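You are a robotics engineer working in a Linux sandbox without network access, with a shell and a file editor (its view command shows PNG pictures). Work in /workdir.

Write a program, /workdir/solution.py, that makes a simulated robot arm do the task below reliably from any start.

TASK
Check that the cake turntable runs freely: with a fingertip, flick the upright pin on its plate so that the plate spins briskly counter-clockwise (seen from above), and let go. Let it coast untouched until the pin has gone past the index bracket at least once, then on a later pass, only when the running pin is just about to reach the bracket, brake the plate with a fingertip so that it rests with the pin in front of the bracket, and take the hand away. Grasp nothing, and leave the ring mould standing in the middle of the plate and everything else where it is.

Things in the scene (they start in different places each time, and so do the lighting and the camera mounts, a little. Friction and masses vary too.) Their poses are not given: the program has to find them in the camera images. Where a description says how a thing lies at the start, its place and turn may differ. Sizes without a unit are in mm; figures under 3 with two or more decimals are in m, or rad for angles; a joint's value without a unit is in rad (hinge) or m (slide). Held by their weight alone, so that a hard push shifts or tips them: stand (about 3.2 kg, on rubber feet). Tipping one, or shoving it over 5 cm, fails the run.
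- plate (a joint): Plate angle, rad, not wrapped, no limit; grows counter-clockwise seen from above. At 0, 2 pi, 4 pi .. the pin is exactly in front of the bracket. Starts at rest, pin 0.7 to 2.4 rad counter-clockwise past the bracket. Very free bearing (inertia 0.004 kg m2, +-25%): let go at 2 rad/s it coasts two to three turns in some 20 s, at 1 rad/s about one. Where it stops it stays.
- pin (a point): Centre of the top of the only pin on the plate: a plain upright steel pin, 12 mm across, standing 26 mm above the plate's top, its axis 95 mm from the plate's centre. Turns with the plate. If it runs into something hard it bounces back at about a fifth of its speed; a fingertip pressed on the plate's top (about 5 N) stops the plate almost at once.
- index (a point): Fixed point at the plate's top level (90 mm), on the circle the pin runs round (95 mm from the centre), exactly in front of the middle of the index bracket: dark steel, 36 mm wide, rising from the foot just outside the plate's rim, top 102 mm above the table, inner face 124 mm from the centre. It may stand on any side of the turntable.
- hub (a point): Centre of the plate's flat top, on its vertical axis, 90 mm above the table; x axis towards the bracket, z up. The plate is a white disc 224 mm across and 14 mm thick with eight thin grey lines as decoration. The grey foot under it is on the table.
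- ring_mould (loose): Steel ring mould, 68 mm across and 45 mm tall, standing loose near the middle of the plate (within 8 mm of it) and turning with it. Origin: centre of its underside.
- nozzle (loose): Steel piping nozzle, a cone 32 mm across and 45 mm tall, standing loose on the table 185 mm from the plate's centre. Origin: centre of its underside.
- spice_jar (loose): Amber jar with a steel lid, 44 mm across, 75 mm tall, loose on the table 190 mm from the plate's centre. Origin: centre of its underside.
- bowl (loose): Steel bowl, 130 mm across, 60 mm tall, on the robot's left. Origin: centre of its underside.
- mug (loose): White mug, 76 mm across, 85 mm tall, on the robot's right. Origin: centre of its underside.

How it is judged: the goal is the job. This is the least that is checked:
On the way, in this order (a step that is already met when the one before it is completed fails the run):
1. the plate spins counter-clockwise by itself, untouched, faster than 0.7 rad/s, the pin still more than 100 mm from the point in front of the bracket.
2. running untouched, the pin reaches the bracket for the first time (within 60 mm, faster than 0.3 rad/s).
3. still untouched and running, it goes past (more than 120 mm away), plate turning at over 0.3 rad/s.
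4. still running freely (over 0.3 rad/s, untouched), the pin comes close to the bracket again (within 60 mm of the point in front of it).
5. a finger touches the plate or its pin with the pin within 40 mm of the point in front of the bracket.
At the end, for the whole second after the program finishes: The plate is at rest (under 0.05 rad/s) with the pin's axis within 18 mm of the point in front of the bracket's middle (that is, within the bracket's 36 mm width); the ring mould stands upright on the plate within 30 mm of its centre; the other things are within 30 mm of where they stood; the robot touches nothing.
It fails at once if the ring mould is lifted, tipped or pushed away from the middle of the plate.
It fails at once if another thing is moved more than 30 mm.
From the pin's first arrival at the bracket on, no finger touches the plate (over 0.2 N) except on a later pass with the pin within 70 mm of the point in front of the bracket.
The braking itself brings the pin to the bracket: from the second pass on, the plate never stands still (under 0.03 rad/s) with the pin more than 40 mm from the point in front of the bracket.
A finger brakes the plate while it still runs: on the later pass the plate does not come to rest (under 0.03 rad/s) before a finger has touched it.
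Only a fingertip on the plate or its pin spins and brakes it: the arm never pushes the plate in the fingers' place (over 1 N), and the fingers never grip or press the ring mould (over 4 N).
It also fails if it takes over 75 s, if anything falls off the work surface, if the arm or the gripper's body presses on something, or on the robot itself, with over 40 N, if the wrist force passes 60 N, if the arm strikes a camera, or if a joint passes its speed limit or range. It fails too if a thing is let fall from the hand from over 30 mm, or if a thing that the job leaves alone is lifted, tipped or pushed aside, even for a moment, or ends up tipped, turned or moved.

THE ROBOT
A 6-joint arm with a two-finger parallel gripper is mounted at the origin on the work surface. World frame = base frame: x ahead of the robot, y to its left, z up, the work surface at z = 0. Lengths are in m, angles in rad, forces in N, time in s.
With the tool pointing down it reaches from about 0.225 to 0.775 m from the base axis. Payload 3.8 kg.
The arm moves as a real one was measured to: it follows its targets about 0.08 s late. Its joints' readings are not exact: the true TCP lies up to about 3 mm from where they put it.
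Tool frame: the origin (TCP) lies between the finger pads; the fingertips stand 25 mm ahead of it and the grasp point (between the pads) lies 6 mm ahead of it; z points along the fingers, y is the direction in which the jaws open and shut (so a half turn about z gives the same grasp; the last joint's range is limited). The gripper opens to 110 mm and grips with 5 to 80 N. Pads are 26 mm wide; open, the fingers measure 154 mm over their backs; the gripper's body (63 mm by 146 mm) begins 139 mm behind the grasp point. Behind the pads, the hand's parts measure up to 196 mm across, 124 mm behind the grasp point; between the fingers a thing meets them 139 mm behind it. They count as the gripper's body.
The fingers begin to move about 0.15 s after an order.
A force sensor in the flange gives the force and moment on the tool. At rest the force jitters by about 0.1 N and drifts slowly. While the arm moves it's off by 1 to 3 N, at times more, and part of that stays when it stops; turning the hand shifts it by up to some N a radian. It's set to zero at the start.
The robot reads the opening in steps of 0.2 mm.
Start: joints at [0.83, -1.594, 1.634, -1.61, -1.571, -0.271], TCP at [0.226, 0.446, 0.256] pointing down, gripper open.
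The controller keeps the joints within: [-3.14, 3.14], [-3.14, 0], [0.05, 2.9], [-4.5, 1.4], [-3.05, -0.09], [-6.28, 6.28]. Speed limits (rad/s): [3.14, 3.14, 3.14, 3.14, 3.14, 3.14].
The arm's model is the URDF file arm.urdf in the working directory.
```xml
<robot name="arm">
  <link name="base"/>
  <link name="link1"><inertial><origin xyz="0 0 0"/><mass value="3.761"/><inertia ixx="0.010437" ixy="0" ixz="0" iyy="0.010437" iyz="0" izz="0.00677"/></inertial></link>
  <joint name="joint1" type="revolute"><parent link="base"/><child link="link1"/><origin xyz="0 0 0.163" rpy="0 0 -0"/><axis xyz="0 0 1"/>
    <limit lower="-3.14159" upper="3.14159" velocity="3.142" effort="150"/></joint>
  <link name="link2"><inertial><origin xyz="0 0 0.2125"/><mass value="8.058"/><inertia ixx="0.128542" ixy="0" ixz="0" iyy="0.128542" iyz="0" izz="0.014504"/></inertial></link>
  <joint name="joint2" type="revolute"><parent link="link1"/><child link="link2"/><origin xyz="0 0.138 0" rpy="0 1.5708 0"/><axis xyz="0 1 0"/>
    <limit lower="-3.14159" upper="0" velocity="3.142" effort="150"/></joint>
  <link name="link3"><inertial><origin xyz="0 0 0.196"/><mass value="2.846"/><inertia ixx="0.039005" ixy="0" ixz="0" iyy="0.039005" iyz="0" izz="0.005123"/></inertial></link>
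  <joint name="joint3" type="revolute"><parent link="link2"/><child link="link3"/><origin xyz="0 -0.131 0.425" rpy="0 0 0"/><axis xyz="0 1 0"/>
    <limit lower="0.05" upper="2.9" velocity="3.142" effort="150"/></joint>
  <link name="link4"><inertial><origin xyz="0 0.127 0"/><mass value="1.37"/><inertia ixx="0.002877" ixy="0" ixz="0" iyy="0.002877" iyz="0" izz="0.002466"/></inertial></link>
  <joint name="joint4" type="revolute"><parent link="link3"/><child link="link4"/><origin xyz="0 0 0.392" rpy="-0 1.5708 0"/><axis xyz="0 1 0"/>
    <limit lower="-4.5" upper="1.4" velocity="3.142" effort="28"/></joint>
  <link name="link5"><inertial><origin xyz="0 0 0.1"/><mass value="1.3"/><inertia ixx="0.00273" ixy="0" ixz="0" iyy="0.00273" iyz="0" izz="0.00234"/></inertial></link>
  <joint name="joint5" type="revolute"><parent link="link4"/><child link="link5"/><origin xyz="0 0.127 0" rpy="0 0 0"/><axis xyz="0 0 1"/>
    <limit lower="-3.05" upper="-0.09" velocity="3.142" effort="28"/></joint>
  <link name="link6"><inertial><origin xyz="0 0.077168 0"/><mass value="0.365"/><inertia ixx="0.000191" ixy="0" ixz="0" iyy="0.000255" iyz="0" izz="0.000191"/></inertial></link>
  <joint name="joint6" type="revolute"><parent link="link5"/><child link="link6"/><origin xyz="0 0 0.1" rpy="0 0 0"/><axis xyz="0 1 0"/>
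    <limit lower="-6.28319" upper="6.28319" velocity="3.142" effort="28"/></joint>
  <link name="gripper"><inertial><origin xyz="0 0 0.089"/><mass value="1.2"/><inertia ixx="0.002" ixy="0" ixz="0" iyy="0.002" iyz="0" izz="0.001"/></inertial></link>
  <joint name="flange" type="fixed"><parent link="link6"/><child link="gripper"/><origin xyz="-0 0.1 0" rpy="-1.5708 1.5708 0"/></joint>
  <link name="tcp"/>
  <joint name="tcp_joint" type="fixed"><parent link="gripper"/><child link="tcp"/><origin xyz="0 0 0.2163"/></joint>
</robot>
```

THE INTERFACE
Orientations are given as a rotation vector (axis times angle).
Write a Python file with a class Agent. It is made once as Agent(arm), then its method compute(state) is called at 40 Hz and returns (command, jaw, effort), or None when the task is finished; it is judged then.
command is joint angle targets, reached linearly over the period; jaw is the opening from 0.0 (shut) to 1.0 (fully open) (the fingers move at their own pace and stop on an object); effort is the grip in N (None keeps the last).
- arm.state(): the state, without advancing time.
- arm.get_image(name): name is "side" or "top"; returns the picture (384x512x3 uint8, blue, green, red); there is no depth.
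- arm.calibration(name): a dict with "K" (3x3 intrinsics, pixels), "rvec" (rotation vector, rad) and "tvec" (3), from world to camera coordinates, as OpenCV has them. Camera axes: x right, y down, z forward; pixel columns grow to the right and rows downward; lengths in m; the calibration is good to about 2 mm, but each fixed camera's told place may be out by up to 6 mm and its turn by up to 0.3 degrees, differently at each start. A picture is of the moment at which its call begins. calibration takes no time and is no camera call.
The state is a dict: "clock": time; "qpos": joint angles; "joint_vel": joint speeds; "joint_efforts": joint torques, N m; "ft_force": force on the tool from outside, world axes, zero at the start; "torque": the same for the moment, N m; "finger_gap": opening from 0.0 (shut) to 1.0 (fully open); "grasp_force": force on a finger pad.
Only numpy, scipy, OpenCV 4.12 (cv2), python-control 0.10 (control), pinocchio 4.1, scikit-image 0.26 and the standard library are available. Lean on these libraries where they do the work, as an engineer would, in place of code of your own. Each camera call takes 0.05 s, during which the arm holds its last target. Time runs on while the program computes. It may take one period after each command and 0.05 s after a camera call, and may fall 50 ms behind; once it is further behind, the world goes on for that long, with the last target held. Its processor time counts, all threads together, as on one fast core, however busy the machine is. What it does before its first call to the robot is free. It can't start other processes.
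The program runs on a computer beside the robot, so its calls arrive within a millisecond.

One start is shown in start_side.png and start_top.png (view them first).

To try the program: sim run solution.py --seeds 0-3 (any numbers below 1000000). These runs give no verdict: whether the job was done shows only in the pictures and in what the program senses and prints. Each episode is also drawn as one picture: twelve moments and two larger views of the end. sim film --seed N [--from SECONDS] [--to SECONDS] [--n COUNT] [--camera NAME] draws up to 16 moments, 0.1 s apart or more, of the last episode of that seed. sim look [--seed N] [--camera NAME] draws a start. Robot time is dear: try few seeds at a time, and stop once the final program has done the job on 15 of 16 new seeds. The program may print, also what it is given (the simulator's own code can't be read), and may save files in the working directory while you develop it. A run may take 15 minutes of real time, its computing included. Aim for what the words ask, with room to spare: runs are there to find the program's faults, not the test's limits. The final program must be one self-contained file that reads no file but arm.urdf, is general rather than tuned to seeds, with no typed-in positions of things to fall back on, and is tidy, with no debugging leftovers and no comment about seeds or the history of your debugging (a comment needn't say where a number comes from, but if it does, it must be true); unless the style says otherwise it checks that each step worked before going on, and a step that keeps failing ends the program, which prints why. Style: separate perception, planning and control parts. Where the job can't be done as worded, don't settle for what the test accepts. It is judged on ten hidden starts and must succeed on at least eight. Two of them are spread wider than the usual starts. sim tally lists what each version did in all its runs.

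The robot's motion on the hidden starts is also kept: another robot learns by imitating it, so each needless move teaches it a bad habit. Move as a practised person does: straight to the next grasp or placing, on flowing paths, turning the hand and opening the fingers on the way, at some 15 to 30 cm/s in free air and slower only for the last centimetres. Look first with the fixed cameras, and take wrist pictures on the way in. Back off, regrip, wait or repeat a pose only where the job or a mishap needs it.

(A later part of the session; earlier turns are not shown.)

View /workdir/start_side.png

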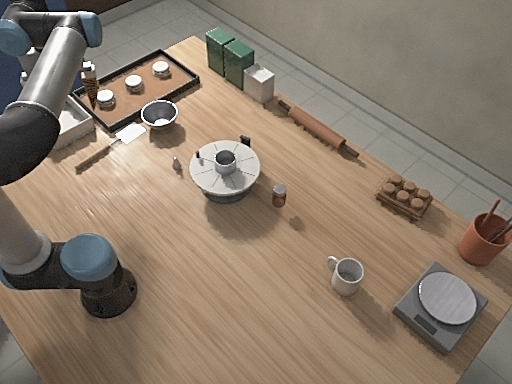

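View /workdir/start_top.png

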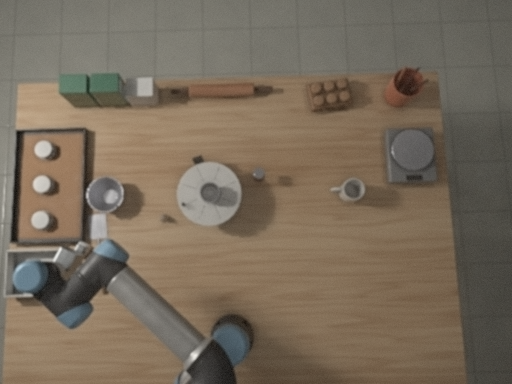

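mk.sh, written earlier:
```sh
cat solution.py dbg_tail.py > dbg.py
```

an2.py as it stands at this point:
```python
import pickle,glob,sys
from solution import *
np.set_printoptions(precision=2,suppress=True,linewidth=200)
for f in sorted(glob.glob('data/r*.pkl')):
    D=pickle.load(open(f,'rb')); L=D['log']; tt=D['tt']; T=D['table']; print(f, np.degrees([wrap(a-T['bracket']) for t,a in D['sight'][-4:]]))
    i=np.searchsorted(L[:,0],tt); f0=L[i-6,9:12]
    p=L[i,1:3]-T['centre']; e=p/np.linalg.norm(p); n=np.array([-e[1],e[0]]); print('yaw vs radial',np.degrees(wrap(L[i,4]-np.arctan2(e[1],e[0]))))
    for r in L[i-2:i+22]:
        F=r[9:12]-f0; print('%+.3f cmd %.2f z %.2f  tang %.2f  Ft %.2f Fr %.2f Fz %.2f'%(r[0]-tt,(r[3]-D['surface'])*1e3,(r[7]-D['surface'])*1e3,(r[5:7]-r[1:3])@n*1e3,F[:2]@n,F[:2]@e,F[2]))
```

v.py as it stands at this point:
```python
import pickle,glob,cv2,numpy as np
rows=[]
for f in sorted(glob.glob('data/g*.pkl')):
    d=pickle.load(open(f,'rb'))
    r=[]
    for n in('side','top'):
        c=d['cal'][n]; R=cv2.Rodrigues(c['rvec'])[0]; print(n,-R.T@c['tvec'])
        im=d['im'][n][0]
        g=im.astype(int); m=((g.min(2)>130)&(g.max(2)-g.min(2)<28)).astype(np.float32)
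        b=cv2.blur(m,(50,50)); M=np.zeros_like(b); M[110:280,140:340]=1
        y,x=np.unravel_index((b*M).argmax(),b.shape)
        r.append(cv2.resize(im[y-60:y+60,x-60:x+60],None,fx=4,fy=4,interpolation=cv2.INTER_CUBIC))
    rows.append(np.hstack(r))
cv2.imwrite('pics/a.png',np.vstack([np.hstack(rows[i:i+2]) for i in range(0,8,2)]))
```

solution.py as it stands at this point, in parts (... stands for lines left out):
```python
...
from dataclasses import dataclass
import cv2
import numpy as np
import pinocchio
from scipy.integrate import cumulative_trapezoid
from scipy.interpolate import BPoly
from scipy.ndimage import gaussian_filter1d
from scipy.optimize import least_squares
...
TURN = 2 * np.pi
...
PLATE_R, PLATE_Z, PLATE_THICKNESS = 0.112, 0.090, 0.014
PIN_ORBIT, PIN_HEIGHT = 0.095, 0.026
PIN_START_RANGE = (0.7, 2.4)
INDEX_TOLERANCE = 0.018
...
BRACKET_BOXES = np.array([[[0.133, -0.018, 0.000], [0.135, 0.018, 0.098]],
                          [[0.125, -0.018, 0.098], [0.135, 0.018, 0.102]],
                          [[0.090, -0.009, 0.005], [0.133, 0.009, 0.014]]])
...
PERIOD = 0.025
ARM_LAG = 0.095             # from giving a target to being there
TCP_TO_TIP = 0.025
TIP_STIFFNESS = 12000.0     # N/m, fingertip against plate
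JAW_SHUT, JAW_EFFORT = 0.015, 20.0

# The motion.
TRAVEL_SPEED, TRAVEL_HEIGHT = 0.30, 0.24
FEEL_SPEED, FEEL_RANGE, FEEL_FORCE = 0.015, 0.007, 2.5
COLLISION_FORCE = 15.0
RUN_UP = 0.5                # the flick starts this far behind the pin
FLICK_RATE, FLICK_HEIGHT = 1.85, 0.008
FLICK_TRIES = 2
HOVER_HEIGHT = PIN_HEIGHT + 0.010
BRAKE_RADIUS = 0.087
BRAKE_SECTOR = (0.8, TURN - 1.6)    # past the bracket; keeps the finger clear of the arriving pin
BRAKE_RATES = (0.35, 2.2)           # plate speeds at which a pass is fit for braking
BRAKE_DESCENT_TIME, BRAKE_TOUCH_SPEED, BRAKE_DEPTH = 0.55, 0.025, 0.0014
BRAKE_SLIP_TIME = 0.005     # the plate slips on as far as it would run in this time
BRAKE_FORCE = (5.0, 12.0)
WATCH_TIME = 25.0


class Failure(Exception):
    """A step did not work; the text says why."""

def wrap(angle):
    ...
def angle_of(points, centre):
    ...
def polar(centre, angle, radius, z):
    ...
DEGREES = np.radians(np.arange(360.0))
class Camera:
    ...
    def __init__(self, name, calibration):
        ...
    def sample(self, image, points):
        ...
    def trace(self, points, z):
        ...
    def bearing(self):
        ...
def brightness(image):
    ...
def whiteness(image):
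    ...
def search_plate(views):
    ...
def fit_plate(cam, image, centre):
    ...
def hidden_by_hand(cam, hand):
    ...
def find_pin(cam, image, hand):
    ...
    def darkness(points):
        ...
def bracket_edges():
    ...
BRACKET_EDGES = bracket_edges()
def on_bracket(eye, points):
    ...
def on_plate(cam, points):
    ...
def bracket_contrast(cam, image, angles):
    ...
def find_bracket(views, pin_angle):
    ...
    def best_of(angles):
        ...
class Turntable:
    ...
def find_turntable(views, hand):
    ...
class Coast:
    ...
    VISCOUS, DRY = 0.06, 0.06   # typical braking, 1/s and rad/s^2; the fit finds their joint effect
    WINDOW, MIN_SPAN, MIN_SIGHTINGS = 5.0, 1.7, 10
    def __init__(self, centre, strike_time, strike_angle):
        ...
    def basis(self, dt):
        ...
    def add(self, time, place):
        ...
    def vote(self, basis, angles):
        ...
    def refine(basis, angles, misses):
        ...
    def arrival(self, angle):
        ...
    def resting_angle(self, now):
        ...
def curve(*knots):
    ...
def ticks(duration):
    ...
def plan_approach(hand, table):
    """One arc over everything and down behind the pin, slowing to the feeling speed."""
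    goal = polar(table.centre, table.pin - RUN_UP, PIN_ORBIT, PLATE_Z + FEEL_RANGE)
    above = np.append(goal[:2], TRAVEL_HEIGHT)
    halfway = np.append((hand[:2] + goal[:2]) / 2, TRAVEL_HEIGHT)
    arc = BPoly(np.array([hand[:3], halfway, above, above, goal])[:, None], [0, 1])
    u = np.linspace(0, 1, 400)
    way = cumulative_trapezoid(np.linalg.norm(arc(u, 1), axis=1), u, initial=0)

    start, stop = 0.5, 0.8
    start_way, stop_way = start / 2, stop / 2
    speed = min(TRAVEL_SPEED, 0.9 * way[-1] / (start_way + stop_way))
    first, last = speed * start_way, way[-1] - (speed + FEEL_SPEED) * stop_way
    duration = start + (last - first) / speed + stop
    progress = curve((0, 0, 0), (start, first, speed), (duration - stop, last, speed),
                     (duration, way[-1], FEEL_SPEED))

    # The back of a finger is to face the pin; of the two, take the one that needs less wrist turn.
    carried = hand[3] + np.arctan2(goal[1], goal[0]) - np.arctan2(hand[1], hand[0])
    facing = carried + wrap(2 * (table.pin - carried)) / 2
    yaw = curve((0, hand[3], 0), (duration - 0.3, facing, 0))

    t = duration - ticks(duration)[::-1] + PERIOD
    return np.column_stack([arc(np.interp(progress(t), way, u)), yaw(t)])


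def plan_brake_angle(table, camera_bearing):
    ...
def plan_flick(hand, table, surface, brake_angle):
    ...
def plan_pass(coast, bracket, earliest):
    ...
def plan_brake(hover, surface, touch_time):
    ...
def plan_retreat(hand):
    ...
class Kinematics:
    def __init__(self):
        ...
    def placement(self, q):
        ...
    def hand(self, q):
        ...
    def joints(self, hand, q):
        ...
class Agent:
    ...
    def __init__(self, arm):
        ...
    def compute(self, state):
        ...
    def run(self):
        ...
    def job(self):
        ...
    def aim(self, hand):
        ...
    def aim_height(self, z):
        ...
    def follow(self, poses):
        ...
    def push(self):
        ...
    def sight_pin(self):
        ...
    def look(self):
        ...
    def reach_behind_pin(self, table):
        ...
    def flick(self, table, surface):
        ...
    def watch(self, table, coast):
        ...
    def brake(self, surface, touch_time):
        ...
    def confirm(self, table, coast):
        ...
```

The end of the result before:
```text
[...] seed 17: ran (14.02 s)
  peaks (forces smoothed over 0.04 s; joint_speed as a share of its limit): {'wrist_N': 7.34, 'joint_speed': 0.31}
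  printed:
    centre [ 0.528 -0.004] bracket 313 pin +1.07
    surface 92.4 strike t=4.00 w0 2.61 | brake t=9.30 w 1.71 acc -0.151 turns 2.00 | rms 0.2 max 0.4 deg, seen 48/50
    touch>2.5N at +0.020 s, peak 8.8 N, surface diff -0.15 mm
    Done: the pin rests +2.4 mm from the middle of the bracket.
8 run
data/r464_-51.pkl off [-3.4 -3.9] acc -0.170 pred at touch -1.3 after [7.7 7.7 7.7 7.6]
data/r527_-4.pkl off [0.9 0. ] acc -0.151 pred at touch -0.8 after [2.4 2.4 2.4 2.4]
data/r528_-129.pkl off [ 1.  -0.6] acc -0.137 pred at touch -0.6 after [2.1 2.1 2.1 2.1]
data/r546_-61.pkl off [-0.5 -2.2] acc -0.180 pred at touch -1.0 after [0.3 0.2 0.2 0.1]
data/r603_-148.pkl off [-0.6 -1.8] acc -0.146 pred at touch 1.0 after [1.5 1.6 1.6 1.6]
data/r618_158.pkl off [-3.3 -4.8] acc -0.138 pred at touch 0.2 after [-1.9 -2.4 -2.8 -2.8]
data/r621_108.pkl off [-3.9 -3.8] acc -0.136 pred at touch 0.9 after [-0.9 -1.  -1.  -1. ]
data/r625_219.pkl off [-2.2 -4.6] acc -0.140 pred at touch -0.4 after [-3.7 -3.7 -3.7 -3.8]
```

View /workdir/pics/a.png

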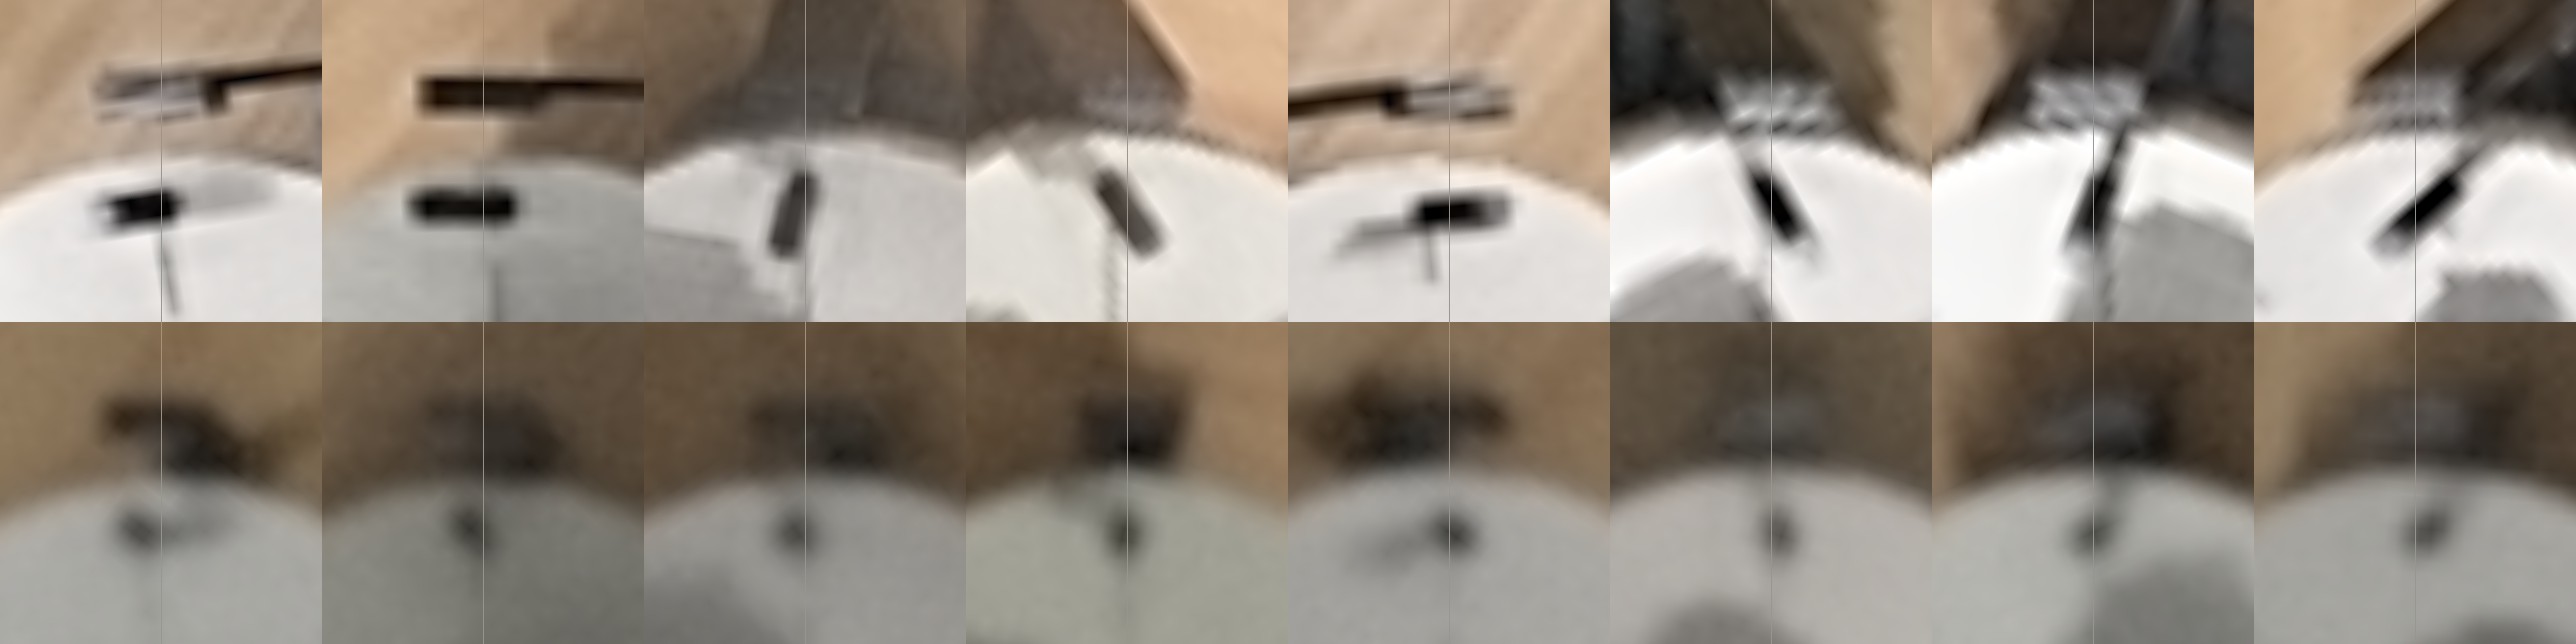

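```bash
cd /workdir; cat > an6.py <<'E'
import pickle,glob
from solution import *
np.set_printoptions(precision=1,suppress=True,linewidth=250)
for f in sorted(glob.glob('data/r*.pkl')+glob.glob('old/r*.pkl')):
    D=pickle.load(open(f,'rb')); L=D['log']; i=np.argmax(L[:,3]<=.09701); j=np.searchsorted(L[:,0],D['tf'])
    u=np.median(L[i-6:i+1,11]); k=np.searchsorted(L[:,0],D['tt']-.7)
    print(L[i:j+6,11]-u,'| flick Fxy %.1f'%np.linalg.norm(L[j+12:j+30,9:11]-L[i,9:11],axis=1).max(),'after %.1f'%np.linalg.norm(L[j+32:k,9:12]-L[k,9:12],axis=1).max(),'grasp %.1f'%L[:,-1].max(), 'dt',np.diff(L[1:j+40,0]).max().round(3))
E
python3 an6.py
sed -i 's/^FLICK_RATE, FLICK_HEIGHT = 1.85,/FLICK_RATE, FLICK_HEIGHT = 1.75,/' solution.py
cat solution.py > miss.py; cat >> miss.py <<'E'

_A=Agent
class Agent(_A):
    n=0
    def flick(s,table,surface):
        s.n+=1
        return (yield from super().flick(table,surface+(.035 if s.n==1 else 0)))
E
sim run miss.py --seeds 18
```

```text
[ 0.8  1.   1.1  0.9  1.   1.   1.3  1.2  1.3  1.3  1.4  1.4  1.   1.   1.3  0.9  0.9  2.   5.4  8.4 10.5 10.3  8.1  4.7] | flick Fxy 3.6 after 1.5 grasp 4.7 dt 0.025
[0.1 0.3 0.1 0.3 0.7 1.1 0.6 0.7 0.2 0.7 0.8 0.7 0.8 1.5 1.4 1.2 1.  3.6 6.4 8.4 8.5 6.6 3.4] | flick Fxy 4.8 after 2.3 grasp 4.3 dt 0.025
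[-0.1 -0.2 -0.1 -0.   0.2  0.6  0.6  0.9  1.3  1.1  1.2  1.3  1.4  1.   0.7  1.1  0.4  2.9  5.9  7.8  7.4  5.8  2.1] | flick Fxy 8.1 after 1.6 grasp 4.7 dt 0.025
[-0.1 -0.1 -0.1  0.2 -0.   0.3  0.2 -0.1 -0.4 -0.1 -0.1 -0.   0.1 -0.   0.4  0.6  0.8  0.6  3.8  7.3  8.5  8.6  6.7  3.5] | flick Fxy 6.0 after 1.9 grasp 5.6 dt 0.025
[ 0.5  0.2  0.4  0.4  0.5  0.7  0.8  0.6  0.5  0.3  0.6  0.8  0.6  0.1 -0.1 -0.5 -0.4  0.9  4.6  7.5  9.1  9.   7.3  3.8] | flick Fxy 7.6 after 1.9 grasp 5.4 dt 0.025
[-0.1  0.4  0.5  0.3  0.2  0.5  0.9  1.   1.1  1.   0.6  0.6  0.4  0.4  0.3  0.4 -0.   2.1  5.4  7.6  8.6  8.5  6.5  3.5] | flick Fxy 8.5 after 2.1 grasp 5.2 dt 0.025
[0.6 0.4 0.6 0.8 1.1 0.8 0.6 0.8 1.  1.1 0.9 1.2 0.5 1.  0.8 1.3 0.9 3.9 6.8 8.1 7.4 5.7 2.9] | flick Fxy 2.7 after 2.6 grasp 4.7 dt 0.025
[0.3 0.2 0.2 0.3 0.2 0.4 0.4 0.6 0.8 0.8 0.5 0.9 0.9 1.2 0.6 0.4 0.9 4.2 6.7 7.7 7.4 5.5 2.5] | flick Fxy 3.7 after 1.4 grasp 4.6 dt 0.025
[-0.1 -0.1  0.3  0.4  0.6  0.4  0.4  0.7  0.4  0.3  0.2  0.4  0.  -0.2  0.3  0.4  0.4  0.8  3.6  7.1  8.7  8.8  7.4  3.6] | flick Fxy 4.4 after 2.7 grasp 5.6 dt 0.025
[ 0.4  0.4  0.4  0.5  0.4  0.4  0.8  0.8  0.7  0.9  0.9  1.   0.6  0.4  0.6  0.9  1.   1.1  3.5  7.2  9.8 10.1  8.   3.9] | flick Fxy 5.8 after 2.0 grasp 5.8 dt 0.025
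[ 0.5  0.3  0.2  0.4  0.3  0.3  0.3 -0.1 -0.2  0.   0.4  0.7  0.9  0.8  0.4  0.5  0.9  1.2  4.8  7.3  9.   9.   7.   3.3] | flick Fxy 5.6 after 1.7 grasp 5.3 dt 0.025
[0.3 0.5 0.9 0.6 0.7 0.7 0.7 0.6 0.8 0.7 0.4 0.4 0.7 0.4 0.5 0.5 0.2 1.7 4.9 7.5 8.5 8.6 6.9 3.6] | flick Fxy 6.3 after 2.8 grasp 5.2 dt 0.025
[ 0.1 -0.1  0.1 -0.2  0.5  0.9  1.1  1.   0.8  0.5  0.4  0.6  0.4  0.2  0.5  0.3  0.7  2.   5.3  7.2  8.8  8.8  7.3  3.7] | flick Fxy 8.4 after 1.6 grasp 5.1 dt 0.025
[0.8 0.4 0.7 0.3 0.5 0.7 0.6 0.6 0.8 0.7 0.5 0.7 0.7 0.7 0.8 1.2 0.8 1.1 3.9 7.4 9.6 9.8 7.8 3.8] | flick Fxy 2.6 after 2.1 grasp 5.7 dt 0.025
[0.2 0.7 0.6 0.7 0.9 0.4 0.7 0.4 0.6 0.2 0.8 0.6 0.4 0.6 0.3 0.6 0.7 0.4 3.4 7.2 9.3 9.7 7.7 3.5] | flick Fxy 5.0 after 1.9 grasp 5.8 dt 0.025
[ 0.1 -0.   0.2  0.4  0.5  0.7  0.7  1.1  0.8  1.2  0.8  0.8  1.   0.8  0.5  0.5  0.2  3.5  6.4  7.8  7.9  6.   3. ] | flick Fxy 5.7 after 1.6 grasp 4.6 dt 0.025
[0.3 0.3 0.3 0.6 0.5 0.6 0.9 0.8 0.8 0.8 1.  0.6 0.5 0.5 0.6 0.5 0.8 3.8 6.2 7.5 7.8 5.7 2.1] | flick Fxy 1.9 after 1.4 grasp 4.1 dt 0.025
[0.  0.3 0.3 0.4 0.6 0.3 0.2 0.3 0.4 0.2 0.3 0.1 0.2 0.4 0.4 0.4 1.  4.6 6.7 7.8 7.1 5.7 2.3] | flick Fxy 7.6 after 1.7 grasp 4.2 dt 0.025
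seed 18: ran (16.55 s)
  peaks (forces smoothed over 0.04 s; joint_speed as a share of its limit): {'wrist_N': 8.97, 'joint_speed': 0.23}
  printed:
    The flick did not carry the pin to the bracket.
    Done: the pin rests +4.2 mm from the middle of the bracket.
seed 18 drawn, picture: /workdir/pics/film_55_18.png
1 run
```

```bash
cd /workdir; sed -i 's/^FEEL_SPEED, FEEL_RANGE, FEEL_FORCE = 0.015, 0.007, 2.5/FEEL_SPEED, FEEL_RANGE, FEEL_FORCE = 0.015, 0.007, 4.0/; s/^BRAKE_SLIP_TIME = 0.005 *#.*/BRAKE_SLIP_TIME = 0.005     # the plate slips on as far as it would run in this time/; s/pin: float          # world angle at rest.*/pin: float          # world angle at rest, not wrapped: less than a turn above the bracket'"'"'s/' solution.py
python3 - <<'E'
s=open('solution.py').read()
s=s.replace('''    start_way, stop_way = start / 2, stop / 2
    speed = min(TRAVEL_SPEED, 0.9 * way[-1] / (start_way + stop_way))
    first, last = speed * start_way, way[-1] - (speed + FEEL_SPEED) * stop_way
''','''    speed = min(TRAVEL_SPEED, 0.9 * way[-1] / ((start + stop) / 2))
    first, last = speed * start / 2, way[-1] - (speed + FEEL_SPEED) * stop / 2
''').replace("    start, stop = 0.5, 0.8\n","    start, stop = 0.5, 0.8      # time to speed up and to slow down\n")
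s=s.replace("BRAKE_FORCE = (5.0, 12.0)","BRAKE_FORCE = (5.0, 12.0)   # press on below the first, go no deeper above the second")
open('solution.py','w').write(s)
E
awk 'length>100' solution.py; sed -n '1,56p;/^# -* planning/,$p' solution.py; sim run solution.py --seeds 100-107
```

```text
"""Flick the cake turntable with a fingertip, let it coast, and brake it at the index bracket.

Perception finds the plate, the bracket and the pin, and fits the plate's coasting.
Planning lays out the fingertip's paths. Control runs them and checks each step.
A hand pose is (x, y, z, yaw) of the shut fingertips, pointing down. Units: m, rad, s, N.
"""
from dataclasses import dataclass

import cv2
import numpy as np
import pinocchio
from scipy.integrate import cumulative_trapezoid
from scipy.interpolate import BPoly
from scipy.ndimage import gaussian_filter1d
from scipy.optimize import least_squares

cv2.setNumThreads(1)

TURN = 2 * np.pi

# The turntable.
PLATE_R, PLATE_Z, PLATE_THICKNESS = 0.112, 0.090, 0.014
PIN_ORBIT, PIN_HEIGHT = 0.095, 0.026
PIN_START_RANGE = (0.7, 2.4)
INDEX_TOLERANCE = 0.018
# Opposite corners (radial, tangential, up) of the bracket's upright, lip and arm.
BRACKET_BOXES = np.array([[[0.133, -0.018, 0.000], [0.135, 0.018, 0.098]],
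                          [[0.125, -0.018, 0.098], [0.135, 0.018, 0.102]],
                          [[0.090, -0.009, 0.005], [0.133, 0.009, 0.014]]])

# The robot.
PERIOD = 0.025
ARM_LAG = 0.095             # from giving a target to being there
TCP_TO_TIP = 0.025
TIP_STIFFNESS = 12000.0     # N/m, fingertip against plate
JAW_SHUT, JAW_EFFORT = 0.015, 20.0

# The motion.
TRAVEL_SPEED, TRAVEL_HEIGHT = 0.30, 0.24
FEEL_SPEED, FEEL_RANGE, FEEL_FORCE = 0.015, 0.007, 4.0
COLLISION_FORCE = 15.0
RUN_UP = 0.5                # the flick starts this far behind the pin
FLICK_RATE, FLICK_HEIGHT = 1.75, 0.008
FLICK_TRIES = 2
HOVER_HEIGHT = PIN_HEIGHT + 0.010
BRAKE_RADIUS = 0.087
BRAKE_SECTOR = (0.8, TURN - 1.6)    # past the bracket; keeps the finger clear of the arriving pin
BRAKE_RATES = (0.35, 2.2)           # plate speeds at which a pass is fit for braking
BRAKE_DESCENT_TIME, BRAKE_TOUCH_SPEED, BRAKE_DEPTH = 0.55, 0.025, 0.0014
BRAKE_SLIP_TIME = 0.005     # the plate slips on as far as it would run in this time
BRAKE_FORCE = (5.0, 12.0)   # press on below the first, go no deeper above the second
WATCH_TIME = 25.0


class Failure(Exception):
    """A step did not work; the text says why."""
# -------------------------------------------------------------------- planning

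def curve(*knots):
    """Smooth function of time through (time, value, speed) knots, constant outside them."""
    times = [knot[0] for knot in knots]
    spline = BPoly.from_derivatives(times, [[value, speed, 0.0] for _, value, speed in knots])
    return lambda t: spline(np.clip(t, times[0], times[-1]))


def ticks(duration):
    return np.arange(1, np.ceil(duration / PERIOD) + 1) * PERIOD


def plan_approach(hand, table):
    """One arc over everything and down behind the pin, slowing to the feeling speed."""
    goal = polar(table.centre, table.pin - RUN_UP, PIN_ORBIT, PLATE_Z + FEEL_RANGE)
    above = np.append(goal[:2], TRAVEL_HEIGHT)
    halfway = np.append((hand[:2] + goal[:2]) / 2, TRAVEL_HEIGHT)
    arc = BPoly(np.array([hand[:3], halfway, above, above, goal])[:, None], [0, 1])
    u = np.linspace(0, 1, 400)
    way = cumulative_trapezoid(np.linalg.norm(arc(u, 1), axis=1), u, initial=0)

    start, stop = 0.5, 0.8      # time to speed up and to slow down
    speed = min(TRAVEL_SPEED, 0.9 * way[-1] / ((start + stop) / 2))
    first, last = speed * start / 2, way[-1] - (speed + FEEL_SPEED) * stop / 2
    duration = start + (last - first) / speed + stop
    progress = curve((0, 0, 0), (start, first, speed), (duration - stop, last, speed),
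                     (duration, way[-1], FEEL_SPEED))

    # The back of a finger is to face the pin; of the two, take the one that needs less wrist turn.
    carried = hand[3] + np.arctan2(goal[1], goal[0]) - np.arctan2(hand[1], hand[0])
    facing = carried + wrap(2 * (table.pin - carried)) / 2
    yaw = curve((0, hand[3], 0), (duration - 0.3, facing, 0))

    t = duration - ticks(duration)[::-1] + PERIOD
    return np.column_stack([arc(np.interp(progress(t), way, u)), yaw(t)])


def plan_brake_angle(table, camera_bearing):
    """Where to wait and brake: on the side away from the camera, near where the flick ends."""
    angles = table.bracket + np.linspace(*BRAKE_SECTOR, 80)
    in_the_way = np.maximum(np.abs(wrap(angles - camera_bearing - np.pi)) - 0.8, 0)
    return angles[np.argmin(10 * in_the_way + np.abs(wrap(angles - table.pin - 0.7)))]


def plan_flick(hand, table, surface, brake_angle):
    """Off the plate, through the pin at a steady speed, up, and round to the braking place.
    Returns the poses and the time along them at which the pin is struck."""
    unload, speed_up, strike, let_go = 0.10, 0.22, 0.17, 0.30
    t1, t2, t3, t4 = np.cumsum([unload, speed_up, strike, let_go])
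    a1 = table.pin - RUN_UP
    a2 = a1 + FLICK_RATE * speed_up / 2
    a3 = a2 + FLICK_RATE * strike
    knots = [(t1, a1, 0), (t2, a2, FLICK_RATE), (t3, a3, FLICK_RATE)]

    # The finger falls behind the pin while it rises, whichever way it goes on from there.
    a4 = a3 + FLICK_RATE * let_go / 2
    rest = wrap(brake_angle - a4)
    rate = np.clip(rest, 0, 0.8 * FLICK_RATE)
    end = t4 + 0.35 + 0.4 * abs(rest)
    knots += [(t4, a4 + rate * let_go / 2, rate), (end, a4 + rest, 0)]

    low, high = surface + FLICK_HEIGHT, surface + HOVER_HEIGHT
    height = curve((0, hand[2], 0), (t2, low, 0), (t3, low, 0), (t4 + 0.15, high, 0))
    radius = curve((t3, PIN_ORBIT, 0), (end, BRAKE_RADIUS, 0))
    t = ticks(end)
    points = polar(table.centre, curve(*knots)(t), radius(t), height(t))
    return np.column_stack([points, np.full(len(t), hand[3])]), (t2 + t3) / 2


def plan_pass(coast, bracket, earliest):
    """When the finger should meet the plate: on the first fit pass after the pin's first one.
    None if there is no such pass."""
    slowest, fastest = BRAKE_RATES
    for turns in range(2, 8):
        arrival = coast.arrival(bracket + turns * TURN)
        if arrival is None or arrival[1] < slowest:
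            return None
        touch_time = arrival[0] - BRAKE_SLIP_TIME
        if touch_time >= earliest and arrival[1] <= fastest:
            return touch_time
    return None


def plan_brake(hover, surface, touch_time):
    """Fingertip height over clock time, and the time at which the press is complete."""
    end = touch_time + 2 * BRAKE_DEPTH / BRAKE_TOUCH_SPEED
    return curve((touch_time - BRAKE_DESCENT_TIME, hover, 0),
                 (touch_time, surface, -BRAKE_TOUCH_SPEED), (end, surface - BRAKE_DEPTH, 0)), end


def plan_retreat(hand):
    """Straight up, so that the fingertip leaves the plate without turning it."""
    duration = 1.0
    t = ticks(duration)
    poses = np.tile(hand, (len(t), 1))
    poses[:, 2] = curve((0, hand[2], 0), (duration, TRAVEL_HEIGHT, 0))(t)
    return poses


# --------------------------------------------------------------------- control

class Kinematics:
    def __init__(self):
        self.model = pinocchio.buildModelFromUrdf("arm.urdf")
        self.data = self.model.createData()
        self.tcp = self.model.getFrameId("tcp")

    def placement(self, q):
        pinocchio.framesForwardKinematics(self.model, self.data, q)
        return self.data.oMf[self.tcp]

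    def hand(self, q):
        tcp = self.placement(q)
        return np.append(tcp.translation + TCP_TO_TIP * tcp.rotation[:, 2],
                         np.arctan2(tcp.rotation[1, 0], tcp.rotation[0, 0]))

    def joints(self, hand, q):
        """Joint angles for a hand pose, by Newton steps from the nearby angles q."""
        c, s = np.cos(hand[3]), np.sin(hand[3])
        rotation = np.array([[c, s, 0], [s, -c, 0], [0, 0, -1]])
        position = hand[:3] + [0, 0, TCP_TO_TIP]
        for _ in range(8):
            tcp = self.placement(q)
            error = np.append(position - tcp.translation, pinocchio.log3(rotation @ tcp.rotation.T))
            if np.linalg.norm(error) < 1e-6:
                return q
            jacobian = pinocchio.computeFrameJacobian(self.model, self.data, q, self.tcp,
                                                      pinocchio.LOCAL_WORLD_ALIGNED)
            q = q + np.linalg.solve(jacobian, error)
        raise Failure("the turntable is out of reach")


class Agent:
    """Each step is a generator that yields one joint target per control period."""

    def __init__(self, arm):
        self.arm = arm
        self.kinematics = Kinematics()
        self.state = self.joints = self.hand = self.camera = None
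        self.script = self.run()

    def compute(self, state):
        self.state = state
        joints = next(self.script, None)
        return None if joints is None else (joints, JAW_SHUT, JAW_EFFORT)

    def run(self):
        self.joints = np.array(self.state["qpos"], float)
        self.hand = self.kinematics.hand(self.joints)
        try:
            yield from self.job()
        except Failure as failure:
            print(f"Stopped: {failure}.")
            if self.hand[2] < PLATE_Z + 2 * HOVER_HEIGHT:
                yield from self.follow(plan_retreat(self.hand))

    def job(self):
        table = self.look()
        for _ in range(FLICK_TRIES):
            surface = yield from self.reach_behind_pin(table)
            coast = yield from self.flick(table, surface)
            touch_time = yield from self.watch(table, coast)
            if touch_time is not None:
                break
            print("The flick did not carry the pin to the bracket.")
            yield from self.follow(plan_retreat(self.hand))
        else:
            raise Failure("the plate will not spin")
        yield from self.brake(surface, touch_time)
        yield from self.follow(plan_retreat(self.hand))
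        yield from self.confirm(table, coast)

    def aim(self, hand):
        self.joints = self.kinematics.joints(hand, self.joints)
        self.hand = hand
        return self.joints

    def aim_height(self, z):
        return self.aim(np.array([*self.hand[:2], z, self.hand[3]]))

    def follow(self, poses):
        for pose in poses:
            yield self.aim(pose)

    def push(self):
        """Upward force on the hand."""
        return self.state["ft_force"][2]

    def sight_pin(self):
        """Clock time of a new picture and the pin's place in it (None if hidden)."""
        time = self.arm.state()["clock"]
        return time, find_pin(self.camera, self.arm.get_image(self.camera.name), self.hand)

    def look(self):
        cameras = [Camera(name, self.arm.calibration(name)) for name in ("side", "top")]
        self.camera = cameras[0]
        return find_turntable([(cam, self.arm.get_image(cam.name)) for cam in cameras], self.hand)

    def reach_behind_pin(self, table):
        """Set the fingertip lightly on the plate behind the pin. Returns the plate's height in
        the arm's own readings, on which the timing and the force of the braking depend."""
        pushes = [self.push()]
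        for pose in plan_approach(self.hand, table):
            if self.push() - pushes[0] > COLLISION_FORCE:
                raise Failure("the hand met something on its way to the pin")
            pushes.append(self.push())
            yield self.aim(pose)
        unloaded = np.median(pushes[-7:])
        while (force := self.push() - unloaded) < FEEL_FORCE:
            if self.hand[2] < PLATE_Z - FEEL_RANGE:
                raise Failure("the fingertip did not find the plate")
            yield self.aim_height(self.hand[2] - FEEL_SPEED * PERIOD)
        return self.kinematics.hand(self.state["qpos"])[2] + force / TIP_STIFFNESS

    def flick(self, table, surface):
        brake_angle = plan_brake_angle(table, self.camera.bearing())
        poses, strike_time = plan_flick(self.hand, table, surface, brake_angle)
        coast = Coast(self.camera.centre, self.state["clock"] + strike_time + ARM_LAG, table.pin)
        yield from self.follow(poses)
        return coast

    def watch(self, table, coast):
        """Follow the pin until it is time to brake, and return the time for the touch.
        Returns None, with table.pin updated, if the pin stops before it gets to the bracket."""
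        lead = BRAKE_DESCENT_TIME + ARM_LAG
        while self.state["clock"] < coast.strike_time + WATCH_TIME:
            time, place = self.sight_pin()
            if place is not None:
                coast.add(time, place)
            yield self.joints
            now = self.state["clock"]
            if (resting := coast.resting_angle(now)) is not None:
                if resting > table.bracket + TURN - PIN_START_RANGE[0]:
                    raise Failure("the plate ran down before it could be braked on a later pass")
                table.pin = resting
                return None
            if coast.motion is not None:
                touch_time = plan_pass(coast, table.bracket, now + lead - PERIOD)
                if touch_time is not None and touch_time < now + lead + 0.12:
                    return touch_time
        raise Failure("the pin could not be followed to a pass fit for braking")

    def brake(self, surface, touch_time):
        """Press on the plate's top at the given time, and hold until the plate stands."""
        light, firm = BRAKE_FORCE
        unloaded = self.push()
        height, end = plan_brake(self.hand[2], surface, touch_time)
        while self.state["clock"] < end and self.push() - unloaded < firm:
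            yield self.aim_height(height(self.state["clock"] + ARM_LAG))
        while self.push() - unloaded < light:
            if self.hand[2] < surface - FEEL_RANGE:
                raise Failure("the fingertip did not find the plate to brake it")
            yield self.aim_height(self.hand[2] - FEEL_SPEED * PERIOD)
        for _ in ticks(0.2):
            yield self.joints

    def confirm(self, table, coast):
        offsets = []
        for _ in range(4):
            _, place = self.sight_pin()
            if place is not None:
                offsets.append(wrap(angle_of(place, coast.centre) - table.bracket) * PIN_ORBIT)
            yield self.joints
        if not offsets:
            raise Failure("the pin is not to be seen after braking")
        if np.ptp(offsets) > 0.003:
            raise Failure("the plate still turns after braking")
        report = f"the pin rests {1000 * offsets[-1]:+.1f} mm from the middle of the bracket"
        if abs(offsets[-1]) > INDEX_TOLERANCE:
            raise Failure(report)
        print(f"Done: {report}.")
seed 100: ran (11.55 s)
  peaks (forces smoothed over 0.04 s; joint_speed as a share of its limit): {'wrist_N': 9.55, 'joint_speed': 0.22}
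  printed:
    Done: the pin rests +3.1 mm from the middle of the bracket.
seed 101: ran (12.37 s)
  peaks (forces smoothed over 0.04 s; joint_speed as a share of its limit): {'wrist_N': 7.85, 'joint_speed': 0.33}
  printed:
    Done: the pin rests +0.2 mm from the middle of the bracket.
seed 102: ran (12.07 s)
  peaks (forces smoothed over 0.04 s; joint_speed as a share of its limit): {'wrist_N': 9.43, 'joint_speed': 0.22}
  printed:
    Done: the pin rests +2.5 mm from the middle of the bracket.
seed 103: ran (11.87 s)
  peaks (forces smoothed over 0.04 s; joint_speed as a share of its limit): {'wrist_N': 11.0, 'joint_speed': 0.38}
  printed:
    Done: the pin rests -2.4 mm from the middle of the bracket.
seed 104: ran (12.22 s)
  peaks (forces smoothed over 0.04 s; joint_speed as a share of its limit): {'wrist_N': 10.59, 'joint_speed': 0.24}
  printed:
    Done: the pin rests -2.1 mm from the middle of the bracket.
seed 105: ran (12.8 s)
  peaks (forces smoothed over 0.04 s; joint_speed as a share of its limit): {'wrist_N': 7.95, 'joint_speed': 0.26}
  printed:
    Done: the pin rests +2.4 mm from the middle of the bracket.
seed 106: ran (12.3 s)
  peaks (forces smoothed over 0.04 s; joint_speed as a share of its limit): {'wrist_N': 10.44, 'joint_speed': 0.26}
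  printed:
    Done: the pin rests -0.2 mm from the middle of the bracket.
seed 107: ran (12.15 s)
  peaks (forces smoothed over 0.04 s; joint_speed as a share of its limit): {'wrist_N': 11.75, 'joint_speed': 0.24}
  printed:
    Done: the pin rests +4.3 mm from the middle of the bracket.
seed 100 drawn, picture: /workdir/pics/film_63_100.png
seed 101 drawn, picture: /workdir/pics/film_63_101.png
seed 102 drawn, picture: /workdir/pics/film_63_102.png
seed 103 drawn, picture: /workdir/pics/film_63_103.png
seed 104 drawn, picture: /workdir/pics/film_63_104.png
seed 105 drawn, picture: /workdir/pics/film_63_105.png
seed 106 drawn, picture: /workdir/pics/film_63_106.png
seed 107 drawn, picture: /workdir/pics/film_63_107.png
8 run
```

```bash
cd /workdir; sim run solution.py --seeds 108-115; sim film --seed 107 --from 3 --to 11.5 --n 16 --camera side
```

```text
seed 108: ran (12.67 s)
  peaks (forces smoothed over 0.04 s; joint_speed as a share of its limit): {'wrist_N': 9.31, 'joint_speed': 0.21}
  printed:
    Done: the pin rests +1.4 mm from the middle of the bracket.
seed 109: ran (12.6 s)
  peaks (forces smoothed over 0.04 s; joint_speed as a share of its limit): {'wrist_N': 7.53, 'joint_speed': 0.21}
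  printed:
    Done: the pin rests +0.4 mm from the middle of the bracket.
seed 110: ran (12.22 s)
  peaks (forces smoothed over 0.04 s; joint_speed as a share of its limit): {'wrist_N': 8.42, 'joint_speed': 0.22}
  printed:
    Done: the pin rests +1.4 mm from the middle of the bracket.
seed 111: ran (11.62 s)
  peaks (forces smoothed over 0.04 s; joint_speed as a share of its limit): {'wrist_N': 8.57, 'joint_speed': 0.22}
  printed:
    Done: the pin rests -1.4 mm from the middle of the bracket.
seed 112: ran (11.95 s)
  peaks (forces smoothed over 0.04 s; joint_speed as a share of its limit): {'wrist_N': 11.81, 'joint_speed': 0.24}
  printed:
    Done: the pin rests -0.7 mm from the middle of the bracket.
seed 113: ran (12.53 s, 0.06 s of it while the program computed)
  peaks (forces smoothed over 0.04 s; joint_speed as a share of its limit): {'wrist_N': 8.44, 'joint_speed': 0.3}
  printed:
    Done: the pin rests +0.1 mm from the middle of the bracket.
seed 114: ran (11.9 s)
  peaks (forces smoothed over 0.04 s; joint_speed as a share of its limit): {'wrist_N': 11.98, 'joint_speed': 0.28}
  printed:
    Done: the pin rests -5.5 mm from the middle of the bracket.
seed 115: ran (12.52 s)
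  peaks (forces smoothed over 0.04 s; joint_speed as a share of its limit): {'wrist_N': 11.06, 'joint_speed': 0.29}
  printed:
    Done: the pin rests -2.6 mm from the middle of the bracket.
seed 108 drawn, picture: /workdir/pics/film_71_108.png
seed 109 drawn, picture: /workdir/pics/film_71_109.png
seed 110 drawn, picture: /workdir/pics/film_71_110.png
seed 111 drawn, picture: /workdir/pics/film_71_111.png
seed 112 drawn, picture: /workdir/pics/film_71_112.png
seed 113 drawn, picture: /workdir/pics/film_71_113.png
seed 114 drawn, picture: /workdir/pics/film_71_114.png
seed 115 drawn, picture: /workdir/pics/film_71_115.png
8 run
picture: /workdir/pics/part_0_107.png
```

```bash
cd /workdir; python3 - <<'E'
import cv2,glob,numpy as np
T=[]
for s in range(100,116):
    im=cv2.imread(glob.glob('pics/film_*_%d.png'%s)[0]); t=cv2.resize(im[775:985,745:1000],None,fx=1.9,fy=1.9,interpolation=cv2.INTER_CUBIC)
    cv2.putText(t,str(s),(5,25),0,.8,(0,0,255),2); T.append(t)
cv2.imwrite('pics/a.png',np.vstack([np.hstack(T[i:i+4]) for i in range(0,16,4)]))
E
sim tally | tail -20
```

View /workdir/pics/a.png

View /workdir/pics/part_0_107.png

```text
version 1, grab.py: 10 runs, on seeds 0-9; peak wrist force 0 N, highest fall 0 mm, largest shift of a thing to be left alone 0 mm
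version 2, exp.py: 2 runs, on seeds 0-1; peak wrist force 10 N, highest fall 0 mm, largest shift of a thing to be left alone 0 mm
version 3, grab.py: 20 runs, on seeds 20-39; peak wrist force 0 N, highest fall 0 mm, largest shift of a thing to be left alone 0 mm
version 4, dbg.py: 4 runs, on seeds 0-3; peak wrist force 12 N, highest fall 0 mm, largest shift of a thing to be left alone 0 mm
version 5, dbg.py: 6 runs, on seeds 4-9; peak wrist force 12 N, highest fall 0 mm, largest shift of a thing to be left alone 0 mm
version 6, dbg.py: 4 runs, on seeds 5-8; peak wrist force 12 N, highest fall 0 mm, largest shift of a thing to be left alone 0 mm
version 7, dbg.py: 8 runs, on seeds 10-17; peak wrist force 11 N, highest fall 0 mm, largest shift of a thing to be left alone 0 mm
version 8, miss.py: 1 runs, on seeds 18; peak wrist force 9 N, highest fall 0 mm, largest shift of a thing to be left alone 0 mm
version 9, solution.py as it stands: 16 runs, on seeds 100-115; peak wrist force 12 N, highest fall 0 mm, largest shift of a thing to be left alone 0 mm
```

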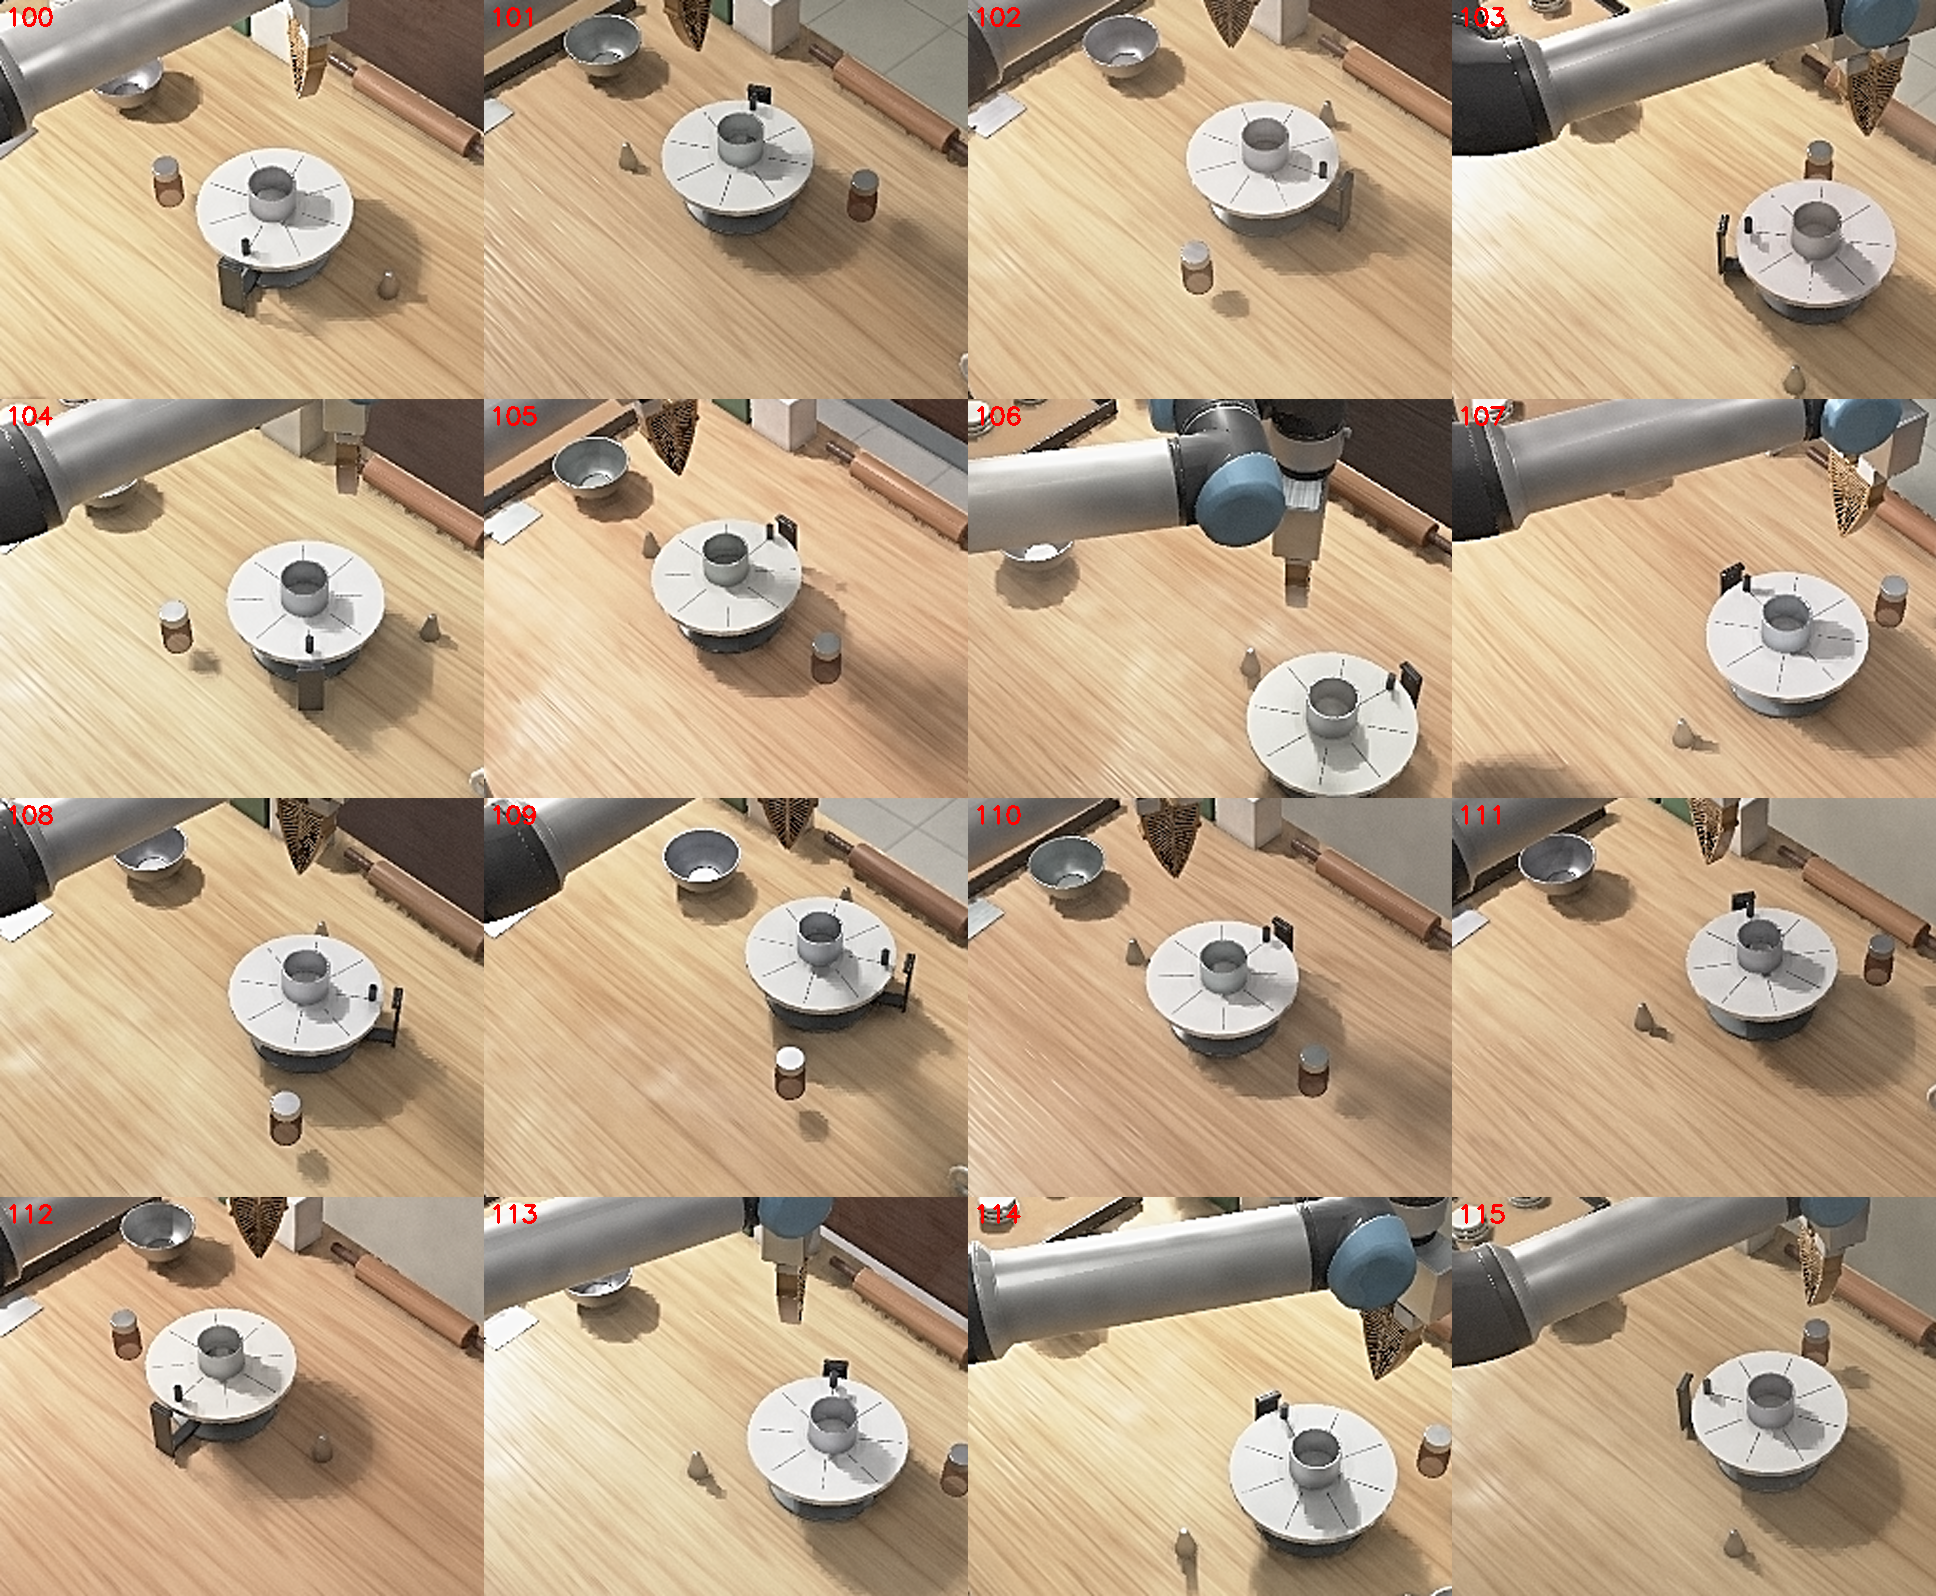

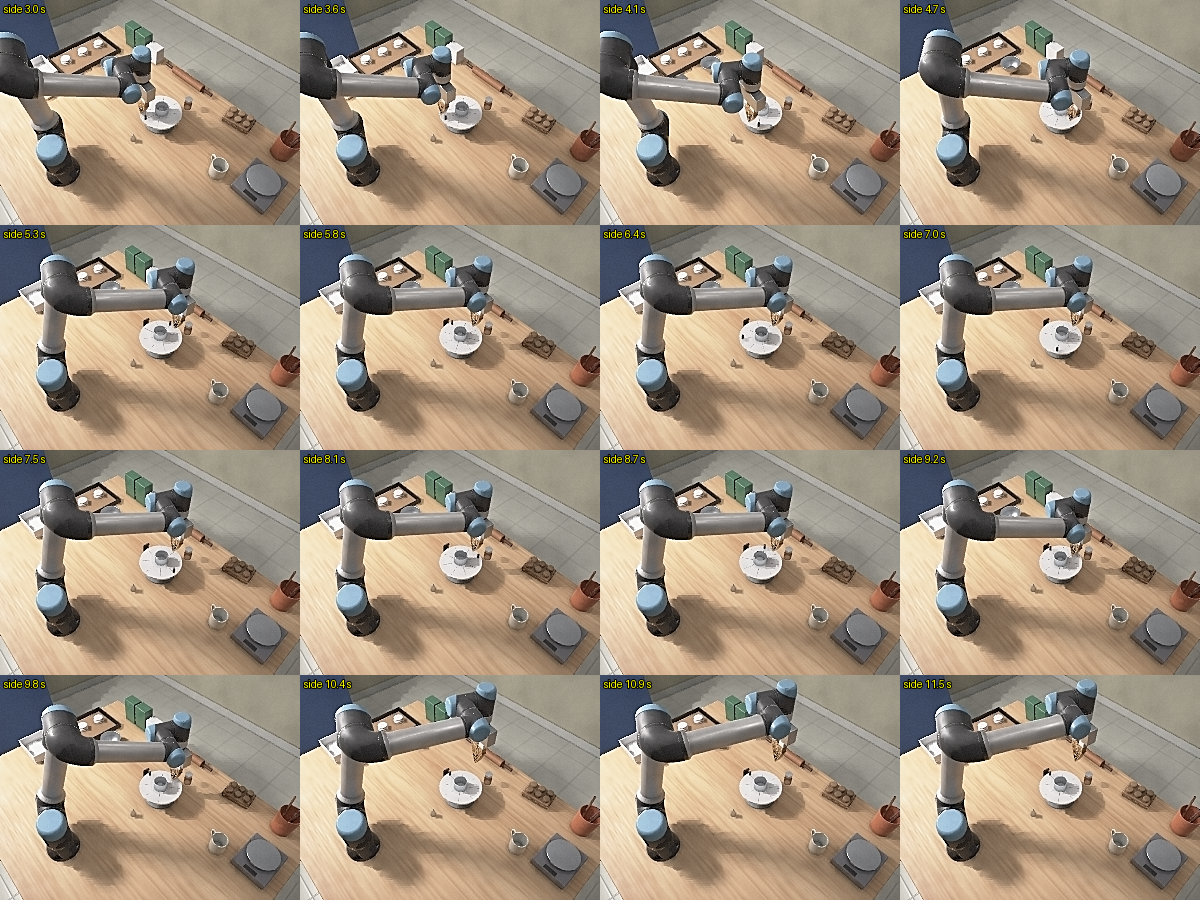

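```bash
cd /workdir; rm -rf data old __pycache__ an*.py v*.py p1.py p2.py t1.py exp.py grab.py dbg.py dbg_tail.py miss.py mk.sh; ls; sim tally solution.py | tail -2
```

```text
arm.urdf
pics
solution.py
start_side.png
start_top.png
version 8, miss.py: 1 runs, on seeds 18; peak wrist force 9 N, highest fall 0 mm, largest shift of a thing to be left alone 0 mm
version 9, solution.py as it stands: 16 runs, on seeds 100-115; peak wrist force 12 N, highest fall 0 mm, largest shift of a thing to be left alone 0 mm
```

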